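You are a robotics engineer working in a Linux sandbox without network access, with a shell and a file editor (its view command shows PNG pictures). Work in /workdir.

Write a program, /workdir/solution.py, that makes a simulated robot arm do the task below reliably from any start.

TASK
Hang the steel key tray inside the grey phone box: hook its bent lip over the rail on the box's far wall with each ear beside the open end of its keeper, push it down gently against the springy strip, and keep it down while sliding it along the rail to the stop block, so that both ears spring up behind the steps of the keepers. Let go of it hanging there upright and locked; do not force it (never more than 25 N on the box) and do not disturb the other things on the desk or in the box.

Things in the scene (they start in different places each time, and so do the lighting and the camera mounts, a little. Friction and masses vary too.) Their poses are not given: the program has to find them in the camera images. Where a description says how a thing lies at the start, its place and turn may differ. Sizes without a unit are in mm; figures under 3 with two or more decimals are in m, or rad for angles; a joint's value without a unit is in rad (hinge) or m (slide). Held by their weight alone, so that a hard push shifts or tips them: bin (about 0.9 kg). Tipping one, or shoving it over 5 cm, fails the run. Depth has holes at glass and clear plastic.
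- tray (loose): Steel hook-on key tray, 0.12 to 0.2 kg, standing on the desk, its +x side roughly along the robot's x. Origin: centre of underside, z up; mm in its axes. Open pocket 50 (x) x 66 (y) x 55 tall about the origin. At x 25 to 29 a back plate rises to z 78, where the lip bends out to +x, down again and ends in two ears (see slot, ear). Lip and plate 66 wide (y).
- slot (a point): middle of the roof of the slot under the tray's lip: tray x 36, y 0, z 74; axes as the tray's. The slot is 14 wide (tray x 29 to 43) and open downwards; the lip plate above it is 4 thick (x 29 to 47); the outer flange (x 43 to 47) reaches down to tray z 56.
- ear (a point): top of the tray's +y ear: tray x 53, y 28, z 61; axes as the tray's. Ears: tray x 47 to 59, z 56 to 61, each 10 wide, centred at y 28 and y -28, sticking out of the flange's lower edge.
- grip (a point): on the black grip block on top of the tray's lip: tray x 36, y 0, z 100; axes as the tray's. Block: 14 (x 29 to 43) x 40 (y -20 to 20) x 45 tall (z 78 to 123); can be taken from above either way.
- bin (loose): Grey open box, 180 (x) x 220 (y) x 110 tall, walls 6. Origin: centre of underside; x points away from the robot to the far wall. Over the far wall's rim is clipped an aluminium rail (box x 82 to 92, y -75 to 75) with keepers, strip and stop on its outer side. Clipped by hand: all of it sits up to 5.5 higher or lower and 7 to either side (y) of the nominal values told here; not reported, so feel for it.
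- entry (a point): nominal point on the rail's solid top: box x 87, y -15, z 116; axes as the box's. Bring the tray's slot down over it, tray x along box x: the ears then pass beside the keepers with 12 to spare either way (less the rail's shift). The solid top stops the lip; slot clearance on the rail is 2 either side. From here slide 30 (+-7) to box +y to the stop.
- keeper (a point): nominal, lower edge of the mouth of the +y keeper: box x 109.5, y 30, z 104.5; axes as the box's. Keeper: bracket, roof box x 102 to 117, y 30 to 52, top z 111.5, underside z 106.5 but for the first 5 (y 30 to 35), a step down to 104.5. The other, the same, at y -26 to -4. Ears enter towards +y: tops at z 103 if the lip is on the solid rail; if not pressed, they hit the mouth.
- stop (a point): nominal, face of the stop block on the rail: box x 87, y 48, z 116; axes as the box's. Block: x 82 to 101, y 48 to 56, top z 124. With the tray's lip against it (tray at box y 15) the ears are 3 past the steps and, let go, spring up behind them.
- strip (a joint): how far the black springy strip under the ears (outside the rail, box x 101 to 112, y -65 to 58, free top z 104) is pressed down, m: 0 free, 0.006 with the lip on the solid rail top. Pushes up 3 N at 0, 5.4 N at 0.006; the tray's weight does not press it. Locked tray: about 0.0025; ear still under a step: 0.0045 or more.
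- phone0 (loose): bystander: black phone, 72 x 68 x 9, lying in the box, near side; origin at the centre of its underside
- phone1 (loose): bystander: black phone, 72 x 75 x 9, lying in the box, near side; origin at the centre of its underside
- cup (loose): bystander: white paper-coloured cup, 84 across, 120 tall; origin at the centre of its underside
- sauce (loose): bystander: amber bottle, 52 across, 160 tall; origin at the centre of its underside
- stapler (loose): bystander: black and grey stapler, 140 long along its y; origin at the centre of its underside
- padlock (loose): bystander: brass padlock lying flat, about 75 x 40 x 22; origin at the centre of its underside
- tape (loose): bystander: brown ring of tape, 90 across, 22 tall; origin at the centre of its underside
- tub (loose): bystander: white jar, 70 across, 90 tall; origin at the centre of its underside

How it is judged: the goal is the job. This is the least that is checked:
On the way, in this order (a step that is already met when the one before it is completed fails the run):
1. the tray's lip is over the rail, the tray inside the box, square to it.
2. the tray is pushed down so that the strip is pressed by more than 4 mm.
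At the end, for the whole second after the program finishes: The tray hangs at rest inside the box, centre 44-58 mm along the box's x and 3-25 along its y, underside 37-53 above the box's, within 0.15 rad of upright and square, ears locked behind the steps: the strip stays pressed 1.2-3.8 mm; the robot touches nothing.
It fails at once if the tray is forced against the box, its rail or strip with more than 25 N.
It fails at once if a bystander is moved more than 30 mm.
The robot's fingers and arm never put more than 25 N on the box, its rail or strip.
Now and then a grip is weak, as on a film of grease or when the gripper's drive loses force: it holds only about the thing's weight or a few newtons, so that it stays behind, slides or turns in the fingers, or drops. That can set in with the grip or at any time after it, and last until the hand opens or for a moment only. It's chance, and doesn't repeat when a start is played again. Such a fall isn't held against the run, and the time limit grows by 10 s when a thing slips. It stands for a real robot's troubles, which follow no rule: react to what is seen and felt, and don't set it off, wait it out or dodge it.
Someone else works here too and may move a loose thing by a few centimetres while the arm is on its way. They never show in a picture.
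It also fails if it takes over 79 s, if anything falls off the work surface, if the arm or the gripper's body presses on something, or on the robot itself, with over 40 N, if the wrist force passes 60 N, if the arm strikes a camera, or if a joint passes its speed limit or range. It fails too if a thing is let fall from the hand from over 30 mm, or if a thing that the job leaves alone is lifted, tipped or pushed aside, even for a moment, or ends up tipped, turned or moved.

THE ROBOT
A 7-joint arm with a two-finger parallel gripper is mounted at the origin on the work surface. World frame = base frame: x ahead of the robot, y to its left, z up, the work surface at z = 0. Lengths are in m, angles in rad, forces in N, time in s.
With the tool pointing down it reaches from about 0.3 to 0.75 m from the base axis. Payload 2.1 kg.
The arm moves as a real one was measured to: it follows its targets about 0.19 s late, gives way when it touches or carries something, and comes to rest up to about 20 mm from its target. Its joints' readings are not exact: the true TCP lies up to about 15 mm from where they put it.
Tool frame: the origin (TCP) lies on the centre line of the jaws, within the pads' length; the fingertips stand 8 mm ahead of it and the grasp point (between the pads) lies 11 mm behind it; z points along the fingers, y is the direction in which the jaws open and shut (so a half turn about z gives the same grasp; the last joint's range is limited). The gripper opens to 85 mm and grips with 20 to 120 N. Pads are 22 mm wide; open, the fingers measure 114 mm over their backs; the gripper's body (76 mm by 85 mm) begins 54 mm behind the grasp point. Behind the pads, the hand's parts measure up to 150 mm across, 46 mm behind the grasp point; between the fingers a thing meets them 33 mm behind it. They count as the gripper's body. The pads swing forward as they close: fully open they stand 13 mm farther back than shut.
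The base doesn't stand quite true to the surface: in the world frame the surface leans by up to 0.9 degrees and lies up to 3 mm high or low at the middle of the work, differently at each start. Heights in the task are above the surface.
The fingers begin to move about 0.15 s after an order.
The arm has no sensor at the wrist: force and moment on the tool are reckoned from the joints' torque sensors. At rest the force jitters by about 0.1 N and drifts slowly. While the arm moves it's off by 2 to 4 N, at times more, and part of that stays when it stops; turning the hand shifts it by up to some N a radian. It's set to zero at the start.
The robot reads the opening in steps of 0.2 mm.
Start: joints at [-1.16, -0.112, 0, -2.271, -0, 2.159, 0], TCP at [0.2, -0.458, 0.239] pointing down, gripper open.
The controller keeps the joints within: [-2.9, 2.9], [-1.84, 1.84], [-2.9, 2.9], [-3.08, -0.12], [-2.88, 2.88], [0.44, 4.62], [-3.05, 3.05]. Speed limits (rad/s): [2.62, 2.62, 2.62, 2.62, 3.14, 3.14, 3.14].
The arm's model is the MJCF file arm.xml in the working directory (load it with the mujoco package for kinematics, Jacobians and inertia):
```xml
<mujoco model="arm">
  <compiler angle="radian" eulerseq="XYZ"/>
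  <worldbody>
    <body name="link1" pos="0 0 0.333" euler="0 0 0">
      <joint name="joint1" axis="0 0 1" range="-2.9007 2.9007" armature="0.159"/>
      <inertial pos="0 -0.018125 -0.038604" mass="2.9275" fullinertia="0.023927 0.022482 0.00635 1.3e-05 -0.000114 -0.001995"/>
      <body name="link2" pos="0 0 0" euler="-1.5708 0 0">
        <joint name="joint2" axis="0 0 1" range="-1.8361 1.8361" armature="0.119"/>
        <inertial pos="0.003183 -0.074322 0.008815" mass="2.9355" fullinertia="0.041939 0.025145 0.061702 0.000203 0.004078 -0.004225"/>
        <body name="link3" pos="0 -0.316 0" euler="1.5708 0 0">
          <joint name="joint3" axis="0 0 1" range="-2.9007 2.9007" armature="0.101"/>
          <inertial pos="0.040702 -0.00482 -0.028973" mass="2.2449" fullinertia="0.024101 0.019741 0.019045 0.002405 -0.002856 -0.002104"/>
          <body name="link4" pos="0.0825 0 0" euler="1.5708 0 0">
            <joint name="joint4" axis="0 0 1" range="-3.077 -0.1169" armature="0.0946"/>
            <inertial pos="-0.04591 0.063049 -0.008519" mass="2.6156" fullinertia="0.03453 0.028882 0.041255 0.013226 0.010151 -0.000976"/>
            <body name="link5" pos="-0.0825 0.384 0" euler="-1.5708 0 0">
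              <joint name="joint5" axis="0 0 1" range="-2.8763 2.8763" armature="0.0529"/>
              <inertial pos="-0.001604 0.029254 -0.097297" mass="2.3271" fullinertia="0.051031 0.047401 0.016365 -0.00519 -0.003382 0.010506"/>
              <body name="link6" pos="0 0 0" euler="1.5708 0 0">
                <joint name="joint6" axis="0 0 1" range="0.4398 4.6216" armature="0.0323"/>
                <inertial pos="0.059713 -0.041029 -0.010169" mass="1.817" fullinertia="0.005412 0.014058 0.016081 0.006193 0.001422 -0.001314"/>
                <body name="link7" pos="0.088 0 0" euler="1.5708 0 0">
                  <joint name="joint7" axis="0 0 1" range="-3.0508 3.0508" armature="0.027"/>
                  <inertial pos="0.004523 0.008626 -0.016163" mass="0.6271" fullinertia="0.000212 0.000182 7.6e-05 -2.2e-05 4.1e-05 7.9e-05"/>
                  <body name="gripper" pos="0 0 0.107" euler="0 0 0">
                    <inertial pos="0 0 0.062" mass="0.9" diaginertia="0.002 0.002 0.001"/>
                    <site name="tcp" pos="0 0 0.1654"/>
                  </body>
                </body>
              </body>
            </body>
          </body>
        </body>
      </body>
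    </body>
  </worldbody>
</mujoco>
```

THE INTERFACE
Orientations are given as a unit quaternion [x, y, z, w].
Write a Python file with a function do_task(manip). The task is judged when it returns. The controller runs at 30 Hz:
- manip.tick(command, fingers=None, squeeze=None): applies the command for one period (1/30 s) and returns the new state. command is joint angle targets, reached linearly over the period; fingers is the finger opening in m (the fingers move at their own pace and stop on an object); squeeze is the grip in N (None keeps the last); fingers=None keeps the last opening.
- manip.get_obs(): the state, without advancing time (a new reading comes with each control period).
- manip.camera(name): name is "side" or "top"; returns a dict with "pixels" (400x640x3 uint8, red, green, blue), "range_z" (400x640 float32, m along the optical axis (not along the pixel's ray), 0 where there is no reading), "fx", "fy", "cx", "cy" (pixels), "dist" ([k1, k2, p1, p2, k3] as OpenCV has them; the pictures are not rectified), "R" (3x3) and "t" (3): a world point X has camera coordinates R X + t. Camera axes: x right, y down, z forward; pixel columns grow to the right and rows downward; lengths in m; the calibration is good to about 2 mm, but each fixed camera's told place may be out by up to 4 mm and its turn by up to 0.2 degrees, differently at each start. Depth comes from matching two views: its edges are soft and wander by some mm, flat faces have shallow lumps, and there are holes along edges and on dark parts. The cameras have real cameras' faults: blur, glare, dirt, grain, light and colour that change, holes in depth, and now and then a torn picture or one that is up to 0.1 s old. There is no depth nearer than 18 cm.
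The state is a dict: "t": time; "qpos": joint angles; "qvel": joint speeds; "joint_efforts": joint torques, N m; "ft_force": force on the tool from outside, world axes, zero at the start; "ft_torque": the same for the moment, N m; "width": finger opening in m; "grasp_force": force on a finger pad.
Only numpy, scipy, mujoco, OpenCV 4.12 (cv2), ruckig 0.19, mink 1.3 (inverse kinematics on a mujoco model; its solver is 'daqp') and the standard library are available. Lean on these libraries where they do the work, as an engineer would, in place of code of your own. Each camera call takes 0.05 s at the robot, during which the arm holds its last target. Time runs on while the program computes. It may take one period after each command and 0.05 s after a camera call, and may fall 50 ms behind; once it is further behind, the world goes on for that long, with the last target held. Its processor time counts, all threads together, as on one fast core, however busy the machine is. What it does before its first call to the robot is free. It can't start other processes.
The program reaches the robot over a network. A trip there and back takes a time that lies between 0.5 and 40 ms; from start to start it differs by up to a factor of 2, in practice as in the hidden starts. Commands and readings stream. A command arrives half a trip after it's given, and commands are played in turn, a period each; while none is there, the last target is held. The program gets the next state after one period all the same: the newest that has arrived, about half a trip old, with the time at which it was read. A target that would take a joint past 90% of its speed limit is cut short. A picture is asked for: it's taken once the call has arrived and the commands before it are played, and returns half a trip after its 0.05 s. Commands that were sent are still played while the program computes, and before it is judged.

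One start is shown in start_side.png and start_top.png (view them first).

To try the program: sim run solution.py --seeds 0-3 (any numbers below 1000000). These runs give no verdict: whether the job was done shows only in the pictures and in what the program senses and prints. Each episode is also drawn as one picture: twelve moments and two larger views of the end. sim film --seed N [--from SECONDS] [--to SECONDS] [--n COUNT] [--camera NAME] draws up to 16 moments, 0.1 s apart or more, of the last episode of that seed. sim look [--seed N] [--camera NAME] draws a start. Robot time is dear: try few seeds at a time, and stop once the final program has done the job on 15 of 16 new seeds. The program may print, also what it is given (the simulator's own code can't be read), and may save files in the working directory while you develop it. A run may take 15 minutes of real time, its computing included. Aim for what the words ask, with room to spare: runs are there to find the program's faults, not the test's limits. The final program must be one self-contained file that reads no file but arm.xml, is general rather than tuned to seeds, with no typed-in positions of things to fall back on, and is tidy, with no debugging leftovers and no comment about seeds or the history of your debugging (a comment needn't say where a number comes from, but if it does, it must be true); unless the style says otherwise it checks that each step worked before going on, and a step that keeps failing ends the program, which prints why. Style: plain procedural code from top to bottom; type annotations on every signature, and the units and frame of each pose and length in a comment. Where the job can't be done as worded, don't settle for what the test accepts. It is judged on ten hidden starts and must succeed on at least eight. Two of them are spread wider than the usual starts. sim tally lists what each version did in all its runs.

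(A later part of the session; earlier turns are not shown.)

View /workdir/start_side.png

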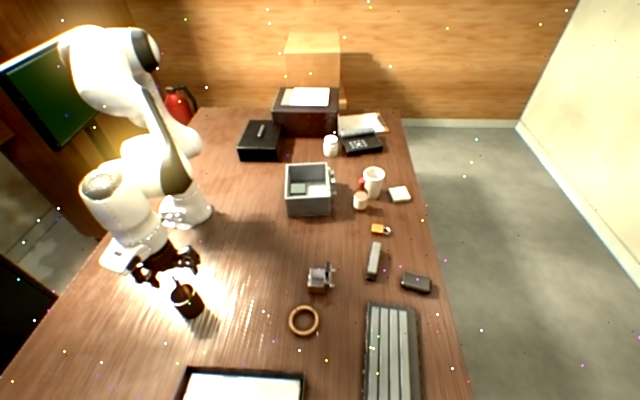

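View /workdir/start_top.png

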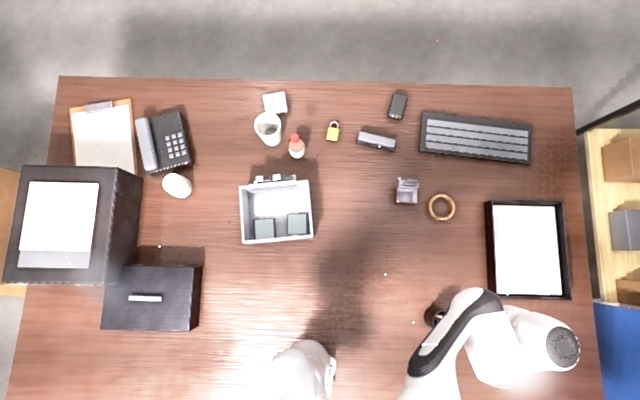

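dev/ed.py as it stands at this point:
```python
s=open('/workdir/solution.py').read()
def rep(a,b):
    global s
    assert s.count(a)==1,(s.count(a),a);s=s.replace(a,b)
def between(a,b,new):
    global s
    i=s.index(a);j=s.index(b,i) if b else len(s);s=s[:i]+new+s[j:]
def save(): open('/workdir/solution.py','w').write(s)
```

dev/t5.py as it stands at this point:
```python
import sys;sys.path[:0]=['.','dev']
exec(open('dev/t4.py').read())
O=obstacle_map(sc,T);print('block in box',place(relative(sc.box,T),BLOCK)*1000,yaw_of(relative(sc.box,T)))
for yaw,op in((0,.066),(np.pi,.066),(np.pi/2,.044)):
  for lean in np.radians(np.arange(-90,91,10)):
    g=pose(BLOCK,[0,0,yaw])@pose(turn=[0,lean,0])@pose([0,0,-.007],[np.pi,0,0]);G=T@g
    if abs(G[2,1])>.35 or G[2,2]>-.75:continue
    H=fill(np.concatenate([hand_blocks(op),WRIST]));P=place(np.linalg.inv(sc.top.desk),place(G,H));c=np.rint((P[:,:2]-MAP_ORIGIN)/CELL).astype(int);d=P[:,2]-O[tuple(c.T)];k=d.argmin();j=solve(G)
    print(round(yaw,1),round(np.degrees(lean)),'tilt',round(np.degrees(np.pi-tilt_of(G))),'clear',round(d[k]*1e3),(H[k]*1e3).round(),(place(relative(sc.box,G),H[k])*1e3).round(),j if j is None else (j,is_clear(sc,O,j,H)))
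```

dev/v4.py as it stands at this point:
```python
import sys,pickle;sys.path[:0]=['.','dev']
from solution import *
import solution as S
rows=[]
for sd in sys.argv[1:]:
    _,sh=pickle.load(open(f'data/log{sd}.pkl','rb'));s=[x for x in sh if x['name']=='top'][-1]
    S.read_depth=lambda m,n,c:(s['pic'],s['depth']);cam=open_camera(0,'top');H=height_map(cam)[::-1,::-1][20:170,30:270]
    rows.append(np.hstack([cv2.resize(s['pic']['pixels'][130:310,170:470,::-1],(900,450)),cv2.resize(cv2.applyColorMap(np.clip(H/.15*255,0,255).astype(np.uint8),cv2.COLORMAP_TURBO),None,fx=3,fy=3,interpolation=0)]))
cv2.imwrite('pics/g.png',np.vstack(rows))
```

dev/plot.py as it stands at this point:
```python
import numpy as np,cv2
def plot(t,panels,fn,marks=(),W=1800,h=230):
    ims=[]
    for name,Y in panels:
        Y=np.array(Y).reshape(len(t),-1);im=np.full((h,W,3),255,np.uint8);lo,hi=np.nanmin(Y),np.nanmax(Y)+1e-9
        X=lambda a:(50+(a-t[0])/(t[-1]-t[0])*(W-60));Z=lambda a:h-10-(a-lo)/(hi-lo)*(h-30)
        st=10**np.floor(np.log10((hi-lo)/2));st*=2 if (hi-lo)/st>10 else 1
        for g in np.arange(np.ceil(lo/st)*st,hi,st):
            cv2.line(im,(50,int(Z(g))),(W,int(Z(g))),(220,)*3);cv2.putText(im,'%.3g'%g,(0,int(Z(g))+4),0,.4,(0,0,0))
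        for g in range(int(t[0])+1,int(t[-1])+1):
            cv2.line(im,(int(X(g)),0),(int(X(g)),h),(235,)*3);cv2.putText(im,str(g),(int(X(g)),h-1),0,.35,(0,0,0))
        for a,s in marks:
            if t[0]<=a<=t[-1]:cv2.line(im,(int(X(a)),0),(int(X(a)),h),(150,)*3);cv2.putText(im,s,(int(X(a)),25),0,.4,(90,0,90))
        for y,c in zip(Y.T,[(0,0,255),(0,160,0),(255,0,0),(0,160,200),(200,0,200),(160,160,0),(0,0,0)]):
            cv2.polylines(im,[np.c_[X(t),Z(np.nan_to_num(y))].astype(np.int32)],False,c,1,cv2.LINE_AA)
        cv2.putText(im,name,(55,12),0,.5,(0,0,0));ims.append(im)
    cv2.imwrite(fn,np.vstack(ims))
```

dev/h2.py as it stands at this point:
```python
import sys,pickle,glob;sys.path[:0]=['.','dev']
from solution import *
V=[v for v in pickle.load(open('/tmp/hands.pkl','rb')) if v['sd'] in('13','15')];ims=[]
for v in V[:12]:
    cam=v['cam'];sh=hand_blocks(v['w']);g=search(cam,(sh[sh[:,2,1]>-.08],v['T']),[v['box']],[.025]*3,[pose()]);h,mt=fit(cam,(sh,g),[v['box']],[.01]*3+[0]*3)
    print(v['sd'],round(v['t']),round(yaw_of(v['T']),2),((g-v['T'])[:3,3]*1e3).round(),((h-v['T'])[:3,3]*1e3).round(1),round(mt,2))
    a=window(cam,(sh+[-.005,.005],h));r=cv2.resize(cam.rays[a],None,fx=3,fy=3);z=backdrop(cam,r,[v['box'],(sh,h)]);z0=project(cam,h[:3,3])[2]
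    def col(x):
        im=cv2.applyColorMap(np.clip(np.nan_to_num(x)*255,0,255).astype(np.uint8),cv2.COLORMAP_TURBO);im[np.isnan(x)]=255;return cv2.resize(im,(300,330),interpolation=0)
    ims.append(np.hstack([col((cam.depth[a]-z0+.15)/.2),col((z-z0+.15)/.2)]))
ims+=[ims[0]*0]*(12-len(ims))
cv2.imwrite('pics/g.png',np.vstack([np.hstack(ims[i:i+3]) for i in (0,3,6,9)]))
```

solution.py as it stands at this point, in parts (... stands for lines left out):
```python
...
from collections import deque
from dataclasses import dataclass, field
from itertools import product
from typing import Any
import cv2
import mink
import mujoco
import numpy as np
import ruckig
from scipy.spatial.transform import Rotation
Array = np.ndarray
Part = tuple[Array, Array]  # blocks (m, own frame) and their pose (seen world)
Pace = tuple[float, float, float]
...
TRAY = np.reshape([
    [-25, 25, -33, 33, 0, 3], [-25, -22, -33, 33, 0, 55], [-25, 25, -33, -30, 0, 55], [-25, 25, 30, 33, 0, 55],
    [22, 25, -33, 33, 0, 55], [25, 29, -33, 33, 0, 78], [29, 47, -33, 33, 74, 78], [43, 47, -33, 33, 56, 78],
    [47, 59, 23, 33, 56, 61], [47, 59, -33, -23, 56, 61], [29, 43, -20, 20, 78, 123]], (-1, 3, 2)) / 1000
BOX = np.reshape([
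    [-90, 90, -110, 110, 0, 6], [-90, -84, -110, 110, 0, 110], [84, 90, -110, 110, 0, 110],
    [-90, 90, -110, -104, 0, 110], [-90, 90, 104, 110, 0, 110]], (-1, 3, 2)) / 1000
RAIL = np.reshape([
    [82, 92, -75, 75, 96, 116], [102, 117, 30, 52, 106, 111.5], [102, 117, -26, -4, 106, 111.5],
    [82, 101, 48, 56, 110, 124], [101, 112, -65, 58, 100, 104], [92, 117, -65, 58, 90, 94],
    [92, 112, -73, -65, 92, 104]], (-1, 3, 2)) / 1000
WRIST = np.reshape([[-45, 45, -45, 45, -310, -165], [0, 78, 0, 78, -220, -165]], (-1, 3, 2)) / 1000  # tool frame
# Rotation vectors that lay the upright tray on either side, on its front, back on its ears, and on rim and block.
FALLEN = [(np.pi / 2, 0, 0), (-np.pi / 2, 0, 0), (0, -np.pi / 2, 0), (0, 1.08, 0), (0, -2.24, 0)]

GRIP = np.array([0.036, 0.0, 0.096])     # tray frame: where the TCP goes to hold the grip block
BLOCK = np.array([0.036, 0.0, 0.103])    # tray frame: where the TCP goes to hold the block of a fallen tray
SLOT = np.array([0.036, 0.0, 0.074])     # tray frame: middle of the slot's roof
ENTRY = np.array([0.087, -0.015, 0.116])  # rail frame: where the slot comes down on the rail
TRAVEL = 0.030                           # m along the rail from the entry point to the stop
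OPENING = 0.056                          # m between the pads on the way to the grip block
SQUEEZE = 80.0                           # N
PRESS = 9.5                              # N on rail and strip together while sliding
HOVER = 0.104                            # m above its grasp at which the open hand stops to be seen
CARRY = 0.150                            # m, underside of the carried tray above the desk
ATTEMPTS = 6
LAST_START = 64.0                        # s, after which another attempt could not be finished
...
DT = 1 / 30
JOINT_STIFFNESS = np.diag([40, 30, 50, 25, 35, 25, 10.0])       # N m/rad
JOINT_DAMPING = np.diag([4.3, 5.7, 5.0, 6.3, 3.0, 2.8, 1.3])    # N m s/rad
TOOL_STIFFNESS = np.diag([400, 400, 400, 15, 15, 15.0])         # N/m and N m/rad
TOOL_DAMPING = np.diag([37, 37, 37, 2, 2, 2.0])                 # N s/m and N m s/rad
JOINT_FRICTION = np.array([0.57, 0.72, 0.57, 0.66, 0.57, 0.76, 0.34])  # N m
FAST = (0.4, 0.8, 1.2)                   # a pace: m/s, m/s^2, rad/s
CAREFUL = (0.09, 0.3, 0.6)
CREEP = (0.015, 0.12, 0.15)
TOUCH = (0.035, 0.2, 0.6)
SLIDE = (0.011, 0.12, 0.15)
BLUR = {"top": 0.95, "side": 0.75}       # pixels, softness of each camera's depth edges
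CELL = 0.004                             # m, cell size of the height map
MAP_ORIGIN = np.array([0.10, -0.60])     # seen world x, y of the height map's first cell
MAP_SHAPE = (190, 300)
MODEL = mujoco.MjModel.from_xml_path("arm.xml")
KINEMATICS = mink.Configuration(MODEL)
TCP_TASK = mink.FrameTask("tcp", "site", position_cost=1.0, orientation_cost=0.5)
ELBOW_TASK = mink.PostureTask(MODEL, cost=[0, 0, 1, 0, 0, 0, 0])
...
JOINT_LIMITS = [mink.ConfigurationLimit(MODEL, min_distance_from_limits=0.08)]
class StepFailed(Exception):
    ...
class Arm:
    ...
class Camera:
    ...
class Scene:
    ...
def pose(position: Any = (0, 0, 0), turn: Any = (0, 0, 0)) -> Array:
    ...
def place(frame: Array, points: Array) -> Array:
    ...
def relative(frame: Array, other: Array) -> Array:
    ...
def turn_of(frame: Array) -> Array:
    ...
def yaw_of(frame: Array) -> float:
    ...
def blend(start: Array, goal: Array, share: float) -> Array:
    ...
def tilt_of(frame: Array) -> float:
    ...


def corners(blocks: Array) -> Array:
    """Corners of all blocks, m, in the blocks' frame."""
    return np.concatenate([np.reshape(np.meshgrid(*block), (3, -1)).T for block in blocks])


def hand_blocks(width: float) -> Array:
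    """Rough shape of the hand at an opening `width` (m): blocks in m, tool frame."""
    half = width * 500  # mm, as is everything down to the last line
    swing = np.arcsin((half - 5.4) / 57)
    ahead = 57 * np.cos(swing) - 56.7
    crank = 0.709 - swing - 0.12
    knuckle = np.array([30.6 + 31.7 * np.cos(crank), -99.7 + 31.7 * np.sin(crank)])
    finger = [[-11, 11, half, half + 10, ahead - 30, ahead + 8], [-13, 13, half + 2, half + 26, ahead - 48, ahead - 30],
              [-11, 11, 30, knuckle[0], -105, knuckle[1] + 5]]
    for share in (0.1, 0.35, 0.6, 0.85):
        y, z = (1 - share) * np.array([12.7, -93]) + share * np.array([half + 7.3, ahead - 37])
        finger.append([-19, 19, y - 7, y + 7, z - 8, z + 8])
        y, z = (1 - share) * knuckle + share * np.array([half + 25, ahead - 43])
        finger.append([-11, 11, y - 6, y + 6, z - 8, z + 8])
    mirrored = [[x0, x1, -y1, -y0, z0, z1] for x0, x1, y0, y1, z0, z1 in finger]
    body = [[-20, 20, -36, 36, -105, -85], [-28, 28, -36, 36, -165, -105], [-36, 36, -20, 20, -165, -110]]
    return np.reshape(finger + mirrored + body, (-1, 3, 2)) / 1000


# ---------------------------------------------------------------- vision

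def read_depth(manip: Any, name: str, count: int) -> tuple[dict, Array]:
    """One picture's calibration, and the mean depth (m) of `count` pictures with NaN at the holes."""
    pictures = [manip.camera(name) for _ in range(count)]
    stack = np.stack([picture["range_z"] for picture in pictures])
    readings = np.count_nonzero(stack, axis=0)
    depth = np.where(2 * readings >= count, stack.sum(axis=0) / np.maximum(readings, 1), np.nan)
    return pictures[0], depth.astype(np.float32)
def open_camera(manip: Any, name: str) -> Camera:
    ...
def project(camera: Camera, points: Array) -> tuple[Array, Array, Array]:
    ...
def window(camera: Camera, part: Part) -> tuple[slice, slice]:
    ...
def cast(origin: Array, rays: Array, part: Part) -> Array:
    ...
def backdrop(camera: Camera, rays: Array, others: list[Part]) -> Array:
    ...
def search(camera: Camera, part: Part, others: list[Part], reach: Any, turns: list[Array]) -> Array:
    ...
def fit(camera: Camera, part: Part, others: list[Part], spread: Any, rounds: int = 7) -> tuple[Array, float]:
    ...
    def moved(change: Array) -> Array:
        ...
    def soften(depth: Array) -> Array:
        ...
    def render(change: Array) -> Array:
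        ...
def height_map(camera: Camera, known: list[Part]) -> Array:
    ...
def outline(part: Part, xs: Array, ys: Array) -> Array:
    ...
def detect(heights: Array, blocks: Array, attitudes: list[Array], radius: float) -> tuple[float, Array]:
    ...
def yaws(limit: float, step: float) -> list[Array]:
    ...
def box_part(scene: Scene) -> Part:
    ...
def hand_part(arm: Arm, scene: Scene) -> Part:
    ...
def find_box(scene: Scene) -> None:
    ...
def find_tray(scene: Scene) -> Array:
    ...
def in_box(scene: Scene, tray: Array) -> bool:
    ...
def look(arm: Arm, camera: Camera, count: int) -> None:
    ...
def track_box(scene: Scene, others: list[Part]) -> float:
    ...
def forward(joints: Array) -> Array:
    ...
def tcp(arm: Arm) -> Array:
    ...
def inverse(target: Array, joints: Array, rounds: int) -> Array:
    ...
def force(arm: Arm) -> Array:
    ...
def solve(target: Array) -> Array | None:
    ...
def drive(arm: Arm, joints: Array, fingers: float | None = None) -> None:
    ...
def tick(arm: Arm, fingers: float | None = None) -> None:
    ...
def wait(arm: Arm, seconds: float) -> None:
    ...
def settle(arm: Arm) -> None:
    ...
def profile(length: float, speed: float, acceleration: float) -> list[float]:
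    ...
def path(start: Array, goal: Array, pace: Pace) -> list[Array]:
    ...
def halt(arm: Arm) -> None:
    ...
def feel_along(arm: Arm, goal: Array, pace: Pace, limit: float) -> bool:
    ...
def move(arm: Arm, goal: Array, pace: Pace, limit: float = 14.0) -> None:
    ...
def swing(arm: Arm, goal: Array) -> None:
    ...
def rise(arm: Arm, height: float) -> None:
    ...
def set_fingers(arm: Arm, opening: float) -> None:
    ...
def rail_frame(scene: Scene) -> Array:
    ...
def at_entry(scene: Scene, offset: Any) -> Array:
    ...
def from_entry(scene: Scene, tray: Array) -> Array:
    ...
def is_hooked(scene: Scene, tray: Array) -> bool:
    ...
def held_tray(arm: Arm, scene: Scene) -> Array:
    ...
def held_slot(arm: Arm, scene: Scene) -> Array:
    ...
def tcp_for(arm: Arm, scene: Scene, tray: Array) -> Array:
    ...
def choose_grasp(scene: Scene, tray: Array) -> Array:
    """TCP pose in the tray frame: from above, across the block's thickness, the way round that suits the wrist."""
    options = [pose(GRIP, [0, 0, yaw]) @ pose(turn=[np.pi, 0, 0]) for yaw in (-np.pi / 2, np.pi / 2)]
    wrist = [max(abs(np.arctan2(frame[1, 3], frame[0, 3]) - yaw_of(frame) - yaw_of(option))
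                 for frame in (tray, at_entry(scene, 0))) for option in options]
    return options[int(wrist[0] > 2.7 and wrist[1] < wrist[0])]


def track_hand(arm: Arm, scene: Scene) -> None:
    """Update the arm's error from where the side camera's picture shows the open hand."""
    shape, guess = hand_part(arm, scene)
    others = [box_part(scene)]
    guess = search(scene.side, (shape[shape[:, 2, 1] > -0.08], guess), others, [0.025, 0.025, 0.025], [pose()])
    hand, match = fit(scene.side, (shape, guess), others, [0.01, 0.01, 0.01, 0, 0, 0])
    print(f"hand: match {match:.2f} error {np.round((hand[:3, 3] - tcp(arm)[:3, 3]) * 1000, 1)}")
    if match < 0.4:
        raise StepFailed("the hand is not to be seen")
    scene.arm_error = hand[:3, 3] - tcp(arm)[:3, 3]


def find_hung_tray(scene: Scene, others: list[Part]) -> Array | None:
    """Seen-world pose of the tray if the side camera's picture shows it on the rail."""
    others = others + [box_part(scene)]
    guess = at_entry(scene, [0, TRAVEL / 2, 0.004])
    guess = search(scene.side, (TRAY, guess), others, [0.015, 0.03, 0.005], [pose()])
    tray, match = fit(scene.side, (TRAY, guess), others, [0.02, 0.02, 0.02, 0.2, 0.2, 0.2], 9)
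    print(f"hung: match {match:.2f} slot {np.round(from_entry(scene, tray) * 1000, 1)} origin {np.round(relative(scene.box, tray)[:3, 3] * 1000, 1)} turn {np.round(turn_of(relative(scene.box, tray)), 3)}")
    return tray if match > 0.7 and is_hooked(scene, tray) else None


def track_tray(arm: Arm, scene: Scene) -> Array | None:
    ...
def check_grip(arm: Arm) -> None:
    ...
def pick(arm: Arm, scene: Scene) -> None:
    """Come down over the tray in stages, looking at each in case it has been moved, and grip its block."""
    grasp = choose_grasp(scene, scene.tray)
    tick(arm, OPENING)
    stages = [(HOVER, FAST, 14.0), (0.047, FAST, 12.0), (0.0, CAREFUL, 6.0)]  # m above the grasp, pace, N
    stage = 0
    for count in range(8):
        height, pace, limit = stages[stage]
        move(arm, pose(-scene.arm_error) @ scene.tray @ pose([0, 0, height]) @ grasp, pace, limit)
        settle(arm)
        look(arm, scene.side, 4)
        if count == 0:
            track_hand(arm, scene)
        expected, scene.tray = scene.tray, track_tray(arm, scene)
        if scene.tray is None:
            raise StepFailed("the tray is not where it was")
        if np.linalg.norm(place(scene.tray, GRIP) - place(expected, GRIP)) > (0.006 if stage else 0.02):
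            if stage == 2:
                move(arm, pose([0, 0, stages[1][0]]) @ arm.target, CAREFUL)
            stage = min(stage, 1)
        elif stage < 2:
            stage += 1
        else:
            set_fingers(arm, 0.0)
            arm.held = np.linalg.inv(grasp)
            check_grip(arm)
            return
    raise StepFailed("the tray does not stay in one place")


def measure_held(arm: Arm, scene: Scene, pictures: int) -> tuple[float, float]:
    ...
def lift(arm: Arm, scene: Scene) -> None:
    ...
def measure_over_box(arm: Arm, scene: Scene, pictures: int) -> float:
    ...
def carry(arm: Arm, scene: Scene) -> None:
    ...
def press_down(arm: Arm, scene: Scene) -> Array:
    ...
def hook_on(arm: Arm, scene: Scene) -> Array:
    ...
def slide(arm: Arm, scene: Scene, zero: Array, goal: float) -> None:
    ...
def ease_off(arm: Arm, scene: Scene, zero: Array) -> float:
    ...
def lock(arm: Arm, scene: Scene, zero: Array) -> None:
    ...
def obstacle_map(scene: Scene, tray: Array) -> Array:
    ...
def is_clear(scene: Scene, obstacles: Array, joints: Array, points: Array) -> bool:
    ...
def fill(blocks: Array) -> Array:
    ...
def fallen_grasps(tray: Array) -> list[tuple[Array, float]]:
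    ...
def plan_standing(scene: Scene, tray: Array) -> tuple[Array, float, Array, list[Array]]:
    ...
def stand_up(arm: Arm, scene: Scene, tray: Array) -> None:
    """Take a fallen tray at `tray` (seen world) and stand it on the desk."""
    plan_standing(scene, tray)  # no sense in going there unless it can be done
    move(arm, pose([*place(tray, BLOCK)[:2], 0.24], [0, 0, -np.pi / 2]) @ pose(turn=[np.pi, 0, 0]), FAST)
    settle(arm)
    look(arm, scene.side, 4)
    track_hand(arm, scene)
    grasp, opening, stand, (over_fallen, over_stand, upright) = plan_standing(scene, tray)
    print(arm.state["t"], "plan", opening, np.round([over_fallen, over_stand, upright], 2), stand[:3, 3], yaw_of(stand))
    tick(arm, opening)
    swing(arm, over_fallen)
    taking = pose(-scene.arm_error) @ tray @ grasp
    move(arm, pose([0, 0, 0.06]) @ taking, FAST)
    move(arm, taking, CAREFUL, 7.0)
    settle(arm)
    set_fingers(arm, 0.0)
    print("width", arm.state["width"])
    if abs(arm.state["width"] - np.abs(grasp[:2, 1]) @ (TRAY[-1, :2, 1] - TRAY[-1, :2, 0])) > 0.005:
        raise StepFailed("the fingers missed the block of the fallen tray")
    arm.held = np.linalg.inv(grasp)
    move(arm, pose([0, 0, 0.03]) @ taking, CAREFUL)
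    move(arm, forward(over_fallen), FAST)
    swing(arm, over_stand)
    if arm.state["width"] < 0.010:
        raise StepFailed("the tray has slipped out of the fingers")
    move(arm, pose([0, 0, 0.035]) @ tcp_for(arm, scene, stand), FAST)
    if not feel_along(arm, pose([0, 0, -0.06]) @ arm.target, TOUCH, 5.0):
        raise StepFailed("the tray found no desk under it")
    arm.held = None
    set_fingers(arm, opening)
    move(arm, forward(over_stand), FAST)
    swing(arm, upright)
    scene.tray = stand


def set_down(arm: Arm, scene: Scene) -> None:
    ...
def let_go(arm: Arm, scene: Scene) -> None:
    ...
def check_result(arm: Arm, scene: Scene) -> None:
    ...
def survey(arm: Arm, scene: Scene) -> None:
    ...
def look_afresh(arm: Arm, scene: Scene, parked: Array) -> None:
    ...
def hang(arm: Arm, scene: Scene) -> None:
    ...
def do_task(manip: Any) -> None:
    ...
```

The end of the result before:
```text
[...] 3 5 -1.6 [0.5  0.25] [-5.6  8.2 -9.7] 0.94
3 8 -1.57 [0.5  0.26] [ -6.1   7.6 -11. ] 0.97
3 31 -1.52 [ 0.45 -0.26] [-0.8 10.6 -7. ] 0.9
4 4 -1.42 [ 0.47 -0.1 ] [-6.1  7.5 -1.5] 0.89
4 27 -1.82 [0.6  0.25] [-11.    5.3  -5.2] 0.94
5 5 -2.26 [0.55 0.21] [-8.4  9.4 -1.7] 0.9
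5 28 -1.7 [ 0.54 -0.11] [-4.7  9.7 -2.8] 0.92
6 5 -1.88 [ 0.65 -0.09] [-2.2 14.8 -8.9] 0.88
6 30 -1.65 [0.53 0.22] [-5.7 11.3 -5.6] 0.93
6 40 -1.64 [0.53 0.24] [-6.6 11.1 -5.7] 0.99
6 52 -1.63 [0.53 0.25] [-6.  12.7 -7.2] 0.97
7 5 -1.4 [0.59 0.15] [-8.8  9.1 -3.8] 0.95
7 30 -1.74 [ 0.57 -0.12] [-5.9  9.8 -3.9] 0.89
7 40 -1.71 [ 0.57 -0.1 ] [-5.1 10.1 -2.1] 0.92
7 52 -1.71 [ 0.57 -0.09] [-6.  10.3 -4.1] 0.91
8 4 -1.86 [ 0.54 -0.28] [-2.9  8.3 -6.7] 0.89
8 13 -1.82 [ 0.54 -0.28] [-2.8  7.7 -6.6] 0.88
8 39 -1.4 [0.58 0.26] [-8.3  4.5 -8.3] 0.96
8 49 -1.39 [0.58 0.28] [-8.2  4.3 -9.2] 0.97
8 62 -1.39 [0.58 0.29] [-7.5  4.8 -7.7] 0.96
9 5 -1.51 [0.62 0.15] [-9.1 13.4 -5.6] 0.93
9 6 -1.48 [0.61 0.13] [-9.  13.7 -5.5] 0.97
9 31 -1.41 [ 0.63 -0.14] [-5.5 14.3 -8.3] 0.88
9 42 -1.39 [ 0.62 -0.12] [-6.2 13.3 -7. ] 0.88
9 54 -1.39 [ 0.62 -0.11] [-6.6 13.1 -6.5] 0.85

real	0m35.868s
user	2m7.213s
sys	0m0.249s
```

```bash
cd /workdir; python - <<'E'
import sys;sys.path.insert(0,'dev')
from ed import *
between("def hand_blocks(","\n\n# ---------------------------------------------------------------- vision",'''def hand_blocks(width: float) -> Array:
    """Rough shape of the hand at an opening `width` (m): blocks in m, tool frame."""
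    half = width * 500                       # mm, as are all lengths down to the last line
    angle = np.arcsin((half - 5.4) / 57)     # rad, of the 57 mm links on which the fingers swing
    ahead = 57 * np.cos(angle) - 56.7        # of the pads, from where they stand when shut
    knuckle = np.array([30.6, -99.7]) + 32.6 * np.array([np.cos(0.59 - angle), np.sin(0.59 - angle)])  # y, z
    finger = [[-11, 11, half, half + 13, ahead - 30, ahead + 8],
              [-12, 12, half + 2, half + 28, ahead - 46, ahead - 30],
              [-9, 9, 30, knuckle[0], -100, knuckle[1] + 10]]
    for share in (0.1, 0.35, 0.6, 0.85):     # the inner and the outer link, as steps
        y, z = (1 - share) * np.array([12.7, -93]) + share * np.array([half + 4, ahead - 37])
        finger.append([-19, 19, y - 7, y + 7, z - 8, z + 8])
        y, z = (1 - share) * knuckle + share * np.array([half + 26, ahead - 40])
        finger.append([-13, 13, y - 8, y + 8, z - 8, z + 8])
    mirrored = [[x0, x1, -y1, -y0, z0, z1] for x0, x1, y0, y1, z0, z1 in finger]
    body = [[-14, 14, -39, 39, -165, -68], [-28, 28, -32, 32, -165, -116], [-38, 38, -22, 22, -165, -120]]
    return np.reshape(finger + mirrored + body, (-1, 3, 2)) / 1000
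''')
between("def track_hand(","def find_hung_tray(",'''def find_arm_error(arm: Arm, scene: Scene) -> Array:
    """Where the side camera's picture shows the open hand, less where the joints put it: m."""
    shape, guess = hand_part(arm, scene)
    others = [box_part(scene)] + ([] if scene.tray is None else [(TRAY, scene.tray)])
    fingers = shape[shape[:, 2, 1] > -0.08]
    guess = search(scene.side, (fingers, guess), others, [0.025, 0.025, 0.025], [pose()])
    hand, match = fit(scene.side, (shape, guess), others + [(WRIST, guess)], [0.01, 0.01, 0.01, 0, 0, 0], 9)
    print(f"hand: match {match:.2f} error {np.round((hand[:3, 3] - tcp(arm)[:3, 3]) * 1000, 1)}")
    if match < 0.5:
        raise StepFailed("the hand is not to be seen")
    return hand[:3, 3] - tcp(arm)[:3, 3]


''')
rep('''        if count == 0:
            track_hand(arm, scene)
''','''        if stage < 2:
            error = find_arm_error(arm, scene)
            scene.arm_error = (scene.arm_error + error) / 2 if count else error
''')
rep("    track_hand(arm, scene)\n","    scene.arm_error = find_arm_error(arm, scene)\n")
rep("GRIP = np.array([0.036, 0.0, 0.096])","GRIP = np.array([0.036, 0.0, 0.095])")
save()
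E
cat > dev/h4.py <<'E'
import sys,pickle;sys.path[:0]=['.','dev']
from solution import *
for v in pickle.load(open('/tmp/hands.pkl','rb')):
    if v['sd'] not in('15','2','10','8','17'):continue
    cam=v['cam'];sh=hand_blocks(v['w']);g=search(cam,(sh[sh[:,2,1]>-.08],v['T']),[v['box']],[.025]*3,[pose()]);h,mt=fit(cam,(sh,g),[v['box'],(WRIST,g)],[.01]*3+[0]*3,9)
    print(v['sd'],round(v['t']),((g-v['T'])[:3,3]*1e3).round(),((h-v['T'])[:3,3]*1e3).round(1),round(mt,2))
E
python dev/h4.py; python dev/t5.py 18 | tail -n +5 | head -40; python dev/v4.py 18
```

View /workdir/pics/g.png

View /workdir/pics/film_28_13.png

```text
10 3 [-5. 15. 10.] [-4.  14.6 -2.1] 0.85
15 4 [ 0. 10.  0.] [-2.3 11.6 -3.9] 0.84
15 28 [-10.   5. -10.] [-10.    5.8  -5.6] 0.96
15 44 [ 0. 10.  5.] [-4.9  7.2  0.6] 0.92
15 50 [-5.  5.  5.] [-4.3  7.7  0.3] 0.92
15 56 [-5.  5. 15.] [-4.   6.9  0.8] 0.91
17 4 [ 0. 10.  0.] [-4.   9.4 -2. ] 0.9
2 4 [ 5. 15.  0.] [ 0.8 14.6 -3.7] 0.88
2 6 [ 0. 15. -5.] [ 0.  15.1 -6.2] 0.84
2 28 [  0.  15. -10.] [-5.9 14.7 -8.9] 0.96
8 4 [  0.  10. -10.] [-2.8  8.2 -6.2] 0.9
8 13 [ 0. 10. -5.] [-2.8  7.3 -5.7] 0.88
8 39 [-10.   5. -10.] [-7.9  4.4 -7.9] 0.97
8 49 [ -5.   5. -10.] [-7.5  4.8 -9.2] 0.96
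8 62 [-5.  5. -5.] [-7.5  5.3 -8.4] 0.95
box: match 0.93 0.97 yaw -0.245 -0.250
rail [[0.0, -3.4, -3.8], [-0.0, -2.4, -5.1]]
tray: corr 0.77 match 0.33
   [0 0 0] corr 0.75 match 0.43 [ 0.57  0.03 -0.03] [ 0.11 -0.05  0.99]
   [1.6 0.  0. ] corr 0.85 match 0.76 [0.53 0.04 0.04] [-0.05  1.    0.02]
   [-1.6  0.   0. ] corr 0.94 match 0.98 [0.54 0.01 0.04] [ 0.05 -1.   -0.03]
   [ 0.  -1.6  0. ] corr 0.78 match 0.38 [0.62 0.04 0.01] [0.99 0.03 0.17]
   [0.  1.1 0. ] corr 0.79 match 0.43 [0.53 0.02 0.04] [-0.97 -0.07  0.23]
   [ 0.  -2.2  0. ] corr 0.82 match 0.37 [0.54 0.02 0.06] [ 0.74  0.07 -0.67]
0.7190485000610352
the tray has fallen so that the hand cannot stand it up
0.08652067184448242
block in box [ 69.72 402.77  29.59] -0.3460738856312519
1.6 -90 tilt 3 clear -117 [ 12.  50. -32.] [120. 399.  56.] (array([ 0.14,  0.57,  0.  , -1.91, -0.1 ,  2.5 , -0.76]), False)
1.6 -80 tilt 12 clear -119 [ 12.  50. -32.] [122. 402.  54.] (array([ 0.18,  0.64, -0.  , -1.76, -0.24,  2.28, -0.62]), False)
1.6 -70 tilt 22 clear -120 [  4.  50. -32.] [120. 399.  53.] (array([ 0.22,  0.74, -0.  , -1.59, -0.33,  2.05, -0.55]), False)
1.6 -60 tilt 32 clear -122 [  4.  50. -32.] [122. 402.  51.] (array([ 0.27,  0.87, -0.  , -1.38, -0.4 ,  1.81, -0.51]), False)
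Traceback (most recent call last):
  File "/workdir/dev/v4.py", line 7, in <module>
    S.read_depth=lambda m,n,c:(s['pic'],s['depth']);cam=open_camera(0,'top');H=height_map(cam)[::-1,::-1][20:170,30:270]
                                                                               ~~~~~~~~~~^^^^^
TypeError: height_map() missing 1 required positional argument: 'known'
```

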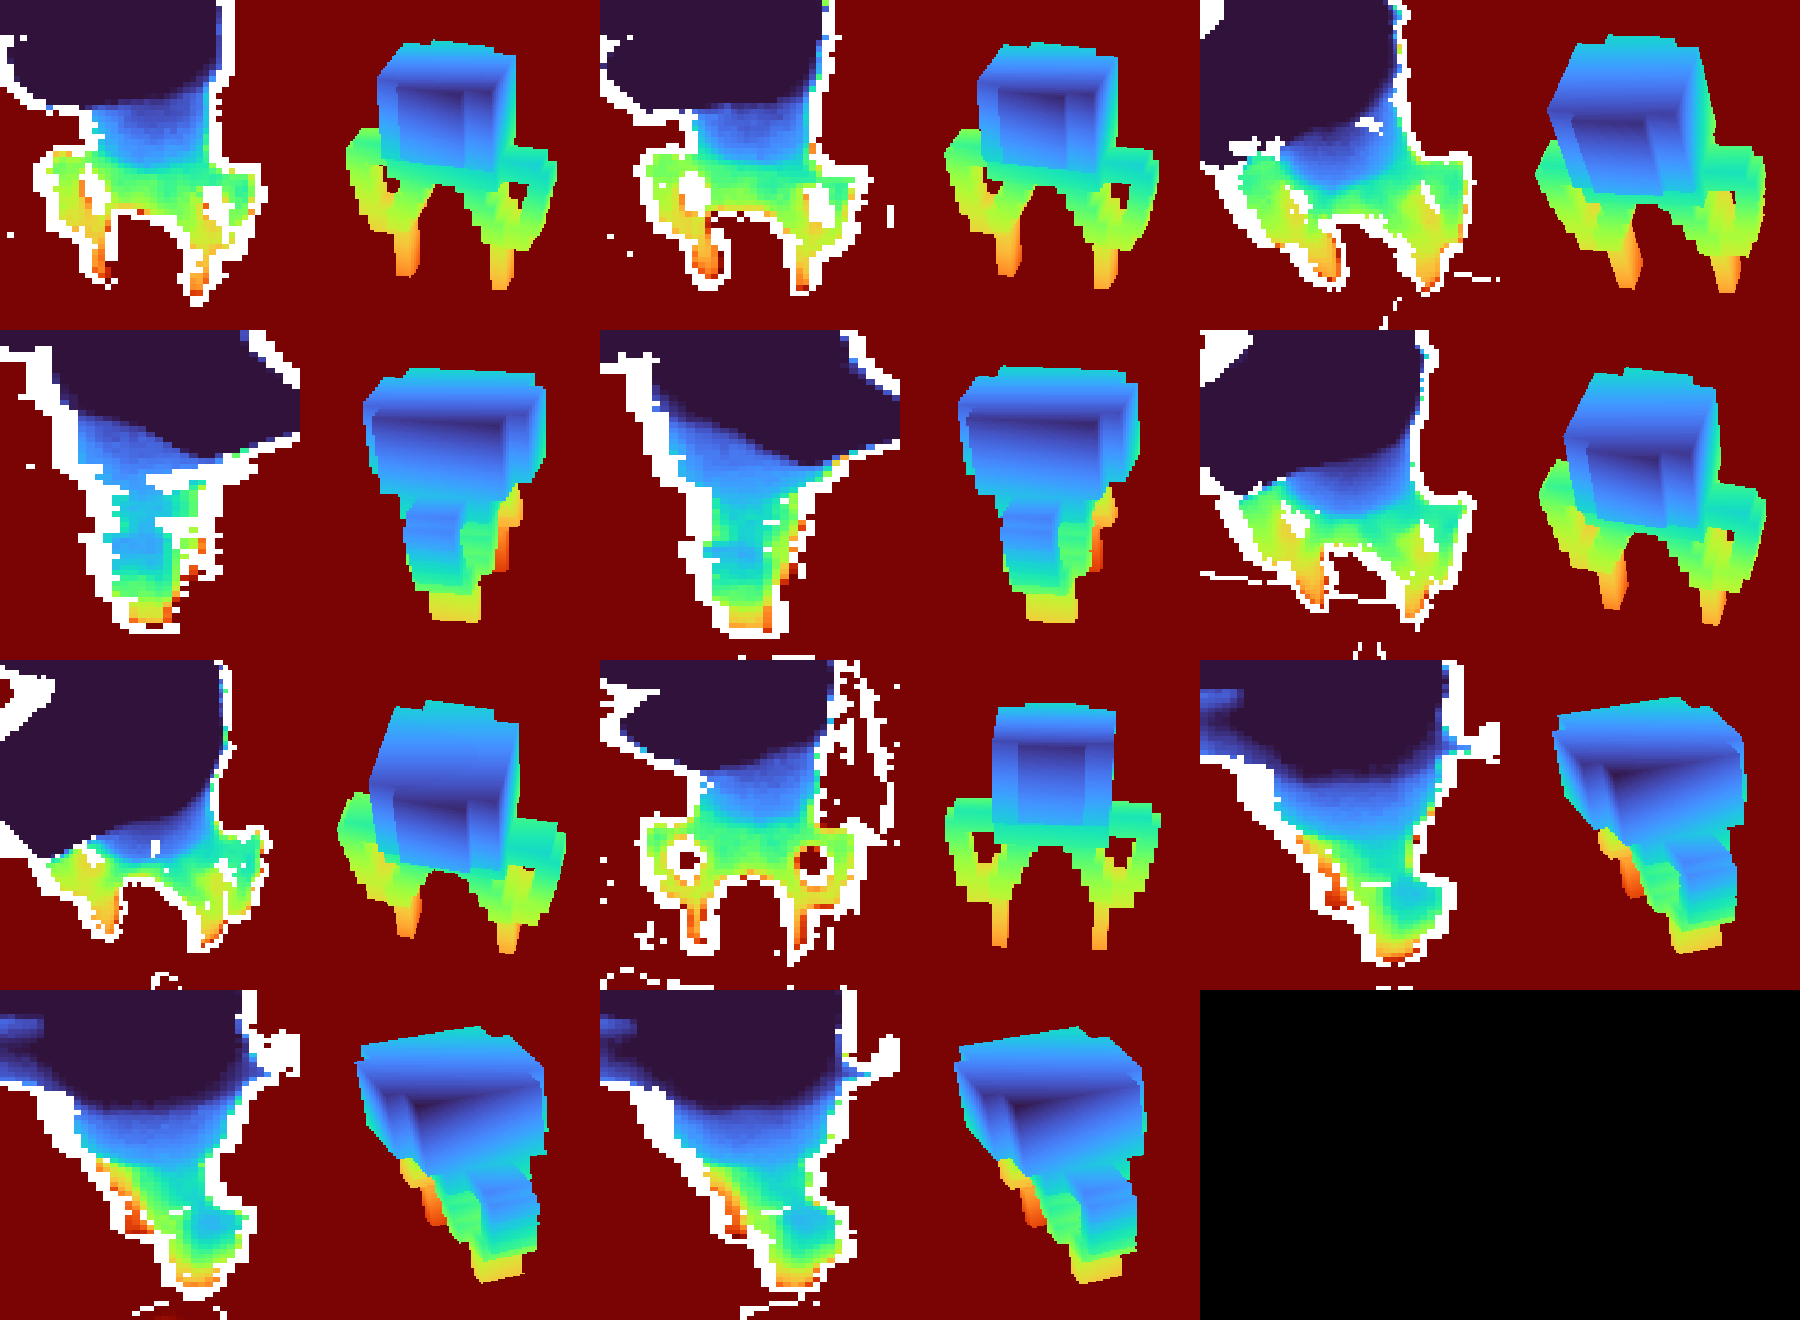

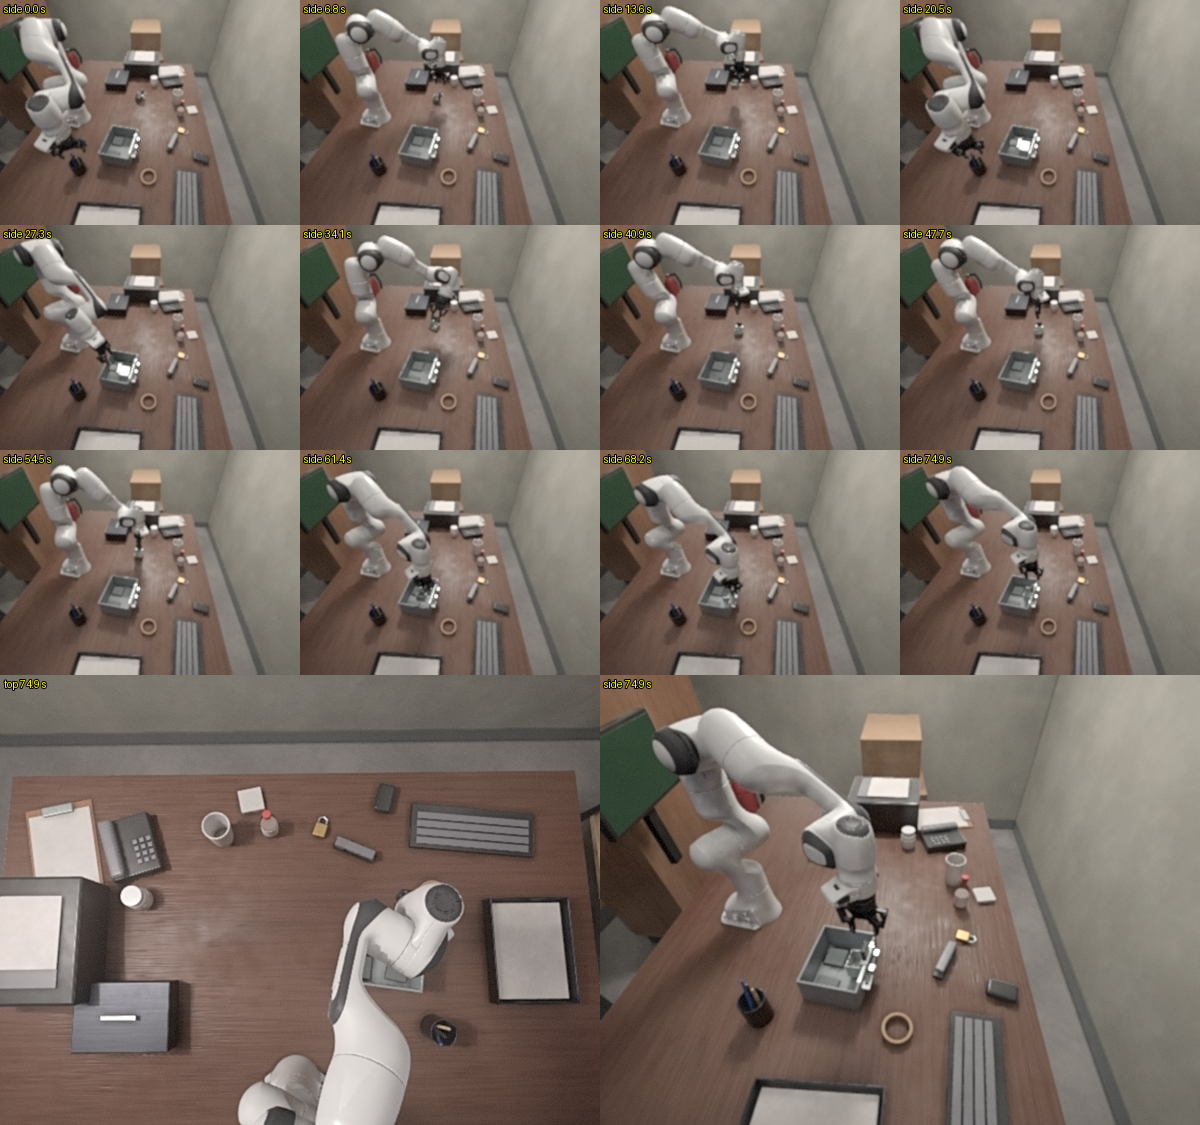

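```bash
cd /workdir; cat > dev/st.py <<'E'
import sys,pickle,glob;sys.path[:0]=['.','dev']
from solution import *
import solution as S,io,contextlib
from plot import plot
from itertools import groupby
sp=[];lg=[]
for sd in (6,7,8,9,12,13,14,15):
    log,sh=pickle.load(open(f'data/log{sd}.pkl','rb'))
    for k,g in groupby(log,lambda l:[x for x in l['tag'] if x[0]=='lock'][0][1] if any(x[0]=='slide' for x in l['tag']) else None):
        g=list(g)
        if not k:continue
        P=np.array([forward(l['qpos'])[:3,3] for l in g]);R=np.array([l['ref'][:3,3] for l in g]);u=R[-1]-R[0];u/=np.linalg.norm(u);y=(P-P[0])@u*1e3;r=(R-R[0])@u*1e3
        v=np.r_[[np.nan]*4,(y[4:]-y[:-4])/(11*4/30)];v[y<5]=np.nan;pad=lambda a:np.r_[np.full(110-len(a),np.nan),a]
        if y[-1]>15:sp.append(pad(v));lg.append(pad(r-y))
plot(np.arange(110)/30,[('speed',np.array(sp[:7]).T),('speed',np.array(sp[7:]).T),('lag',np.array(lg[:7]).T),('lag',np.array(lg[7:]).T)],'pics/p0.png')
for fn in sorted(glob.glob('data/log*.pkl')):
    log,sh=pickle.load(open(fn,'rb'));S.read_depth=lambda m,n,c:(lambda s:(s['pic'],s['depth']))(sh[n=='top']);sc=Scene(open_camera(0,'side'),open_camera(0,'top'))
    with contextlib.redirect_stdout(io.StringIO()):find_box(sc);T=find_tray(sc)
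    H=height_map(sc.top,[box_part(sc),(TRAY,T)]);c=np.argwhere(H>.1)*CELL+MAP_ORIGIN;d=lambda p:np.linalg.norm(c-p[:2],axis=1).min()
    print(fn,T[:2,3].round(2),round(yaw_of(T),2),sc.box[:2,3].round(2),round(yaw_of(sc.box),2),'tall thing from grip %.0f, entry %.0f'%(d(place(T,GRIP))*1e3,d(place(sc.box,ENTRY))*1e3),'box',(place(relative(sc.box,T),GRIP)[:2]*1e3).round())
E
python dev/st.py
```

View /workdir/pics/p0.png

```text
data/log0.pkl [ 0.49 -0.06] 0.18 [0.4  0.14] -0.3 tall thing from grip 173, entry 206 box [ 179. -150.]
data/log1.pkl [0.5 0.3] -0.28 [ 0.41 -0.14] 0.27 tall thing from grip 200, entry 313 box [236. 385.]
data/log10.pkl [ 0.48 -0.24] 0.33 [0.49 0.21] -0.21 tall thing from grip 358, entry 131 box [ 115. -427.]
data/log11.pkl [ 0.57 -0.11] -0.34 [0.46 0.25] -0.28 tall thing from grip 186, entry 184 box [ 239. -313.]
data/log12.pkl [0.53 0.27] -0.24 [ 0.49 -0.21] -0.19 tall thing from grip 181, entry 357 box [-17. 476.]
data/log13.pkl [0.43 0.26] -0.2 [ 0.36 -0.27] -0.14 tall thing from grip 258, entry 460 box [ 24. 524.]
data/log14.pkl [0.55 0.13] 0.23 [ 0.55 -0.15] 0.21 tall thing from grip 101, entry 260 box [103. 276.]
data/log15.pkl [ 0.46 -0.35] -0.12 [0.49 0.34] -0.27 tall thing from grip 470, entry 173 box [ 198. -672.]
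data/log16.pkl [0.38 0.29] 0.54 [ 0.4  -0.14] -0.09 tall thing from grip 252, entry 318 box [-26. 444.]
data/log17.pkl [ 0.4  -0.25] 0.06 [0.53 0.22] -0.08 tall thing from grip 331, entry 98 box [ -60. -471.]
data/log18.pkl [0.53 0.28] -0.08 [ 0.46 -0.3 ] -0.25 tall thing from grip 174, entry 323 box [-35. 582.]
data/log2.pkl [ 0.47 -0.16] -0.67 [0.47 0.28] -0.25 tall thing from grip 339, entry 169 box [ 140. -447.]
data/log3.pkl [0.47 0.25] -0.03 [ 0.36 -0.28] 0.05 tall thing from grip 220, entry 350 box [167. 512.]
data/log4.pkl [ 0.43 -0.11] 0.15 [0.5  0.26] -0.25 tall thing from grip 286, entry 133 box [  62. -358.]
data/log5.pkl [0.52 0.24] -0.69 [ 0.44 -0.11] -0.13 tall thing from grip 172, entry 254 box [ 68. 332.]
data/log6.pkl [ 0.61 -0.08] -0.31 [0.44 0.25] -0.08 tall thing from grip 138, entry 137 box [ 233. -332.]
data/log7.pkl [0.56 0.14] 0.17 [ 0.48 -0.07] -0.16 tall thing from grip 130, entry 228 box [ 74. 239.]
data/log8.pkl [ 0.51 -0.27] -0.29 [0.48 0.26] 0.17 tall thing from grip 351, entry 175 box [ -36. -540.]
data/log9.pkl [0.58 0.14] 0.07 [ 0.53 -0.13] 0.16 tall thing from grip 114, entry 205 box [131. 262.]
```

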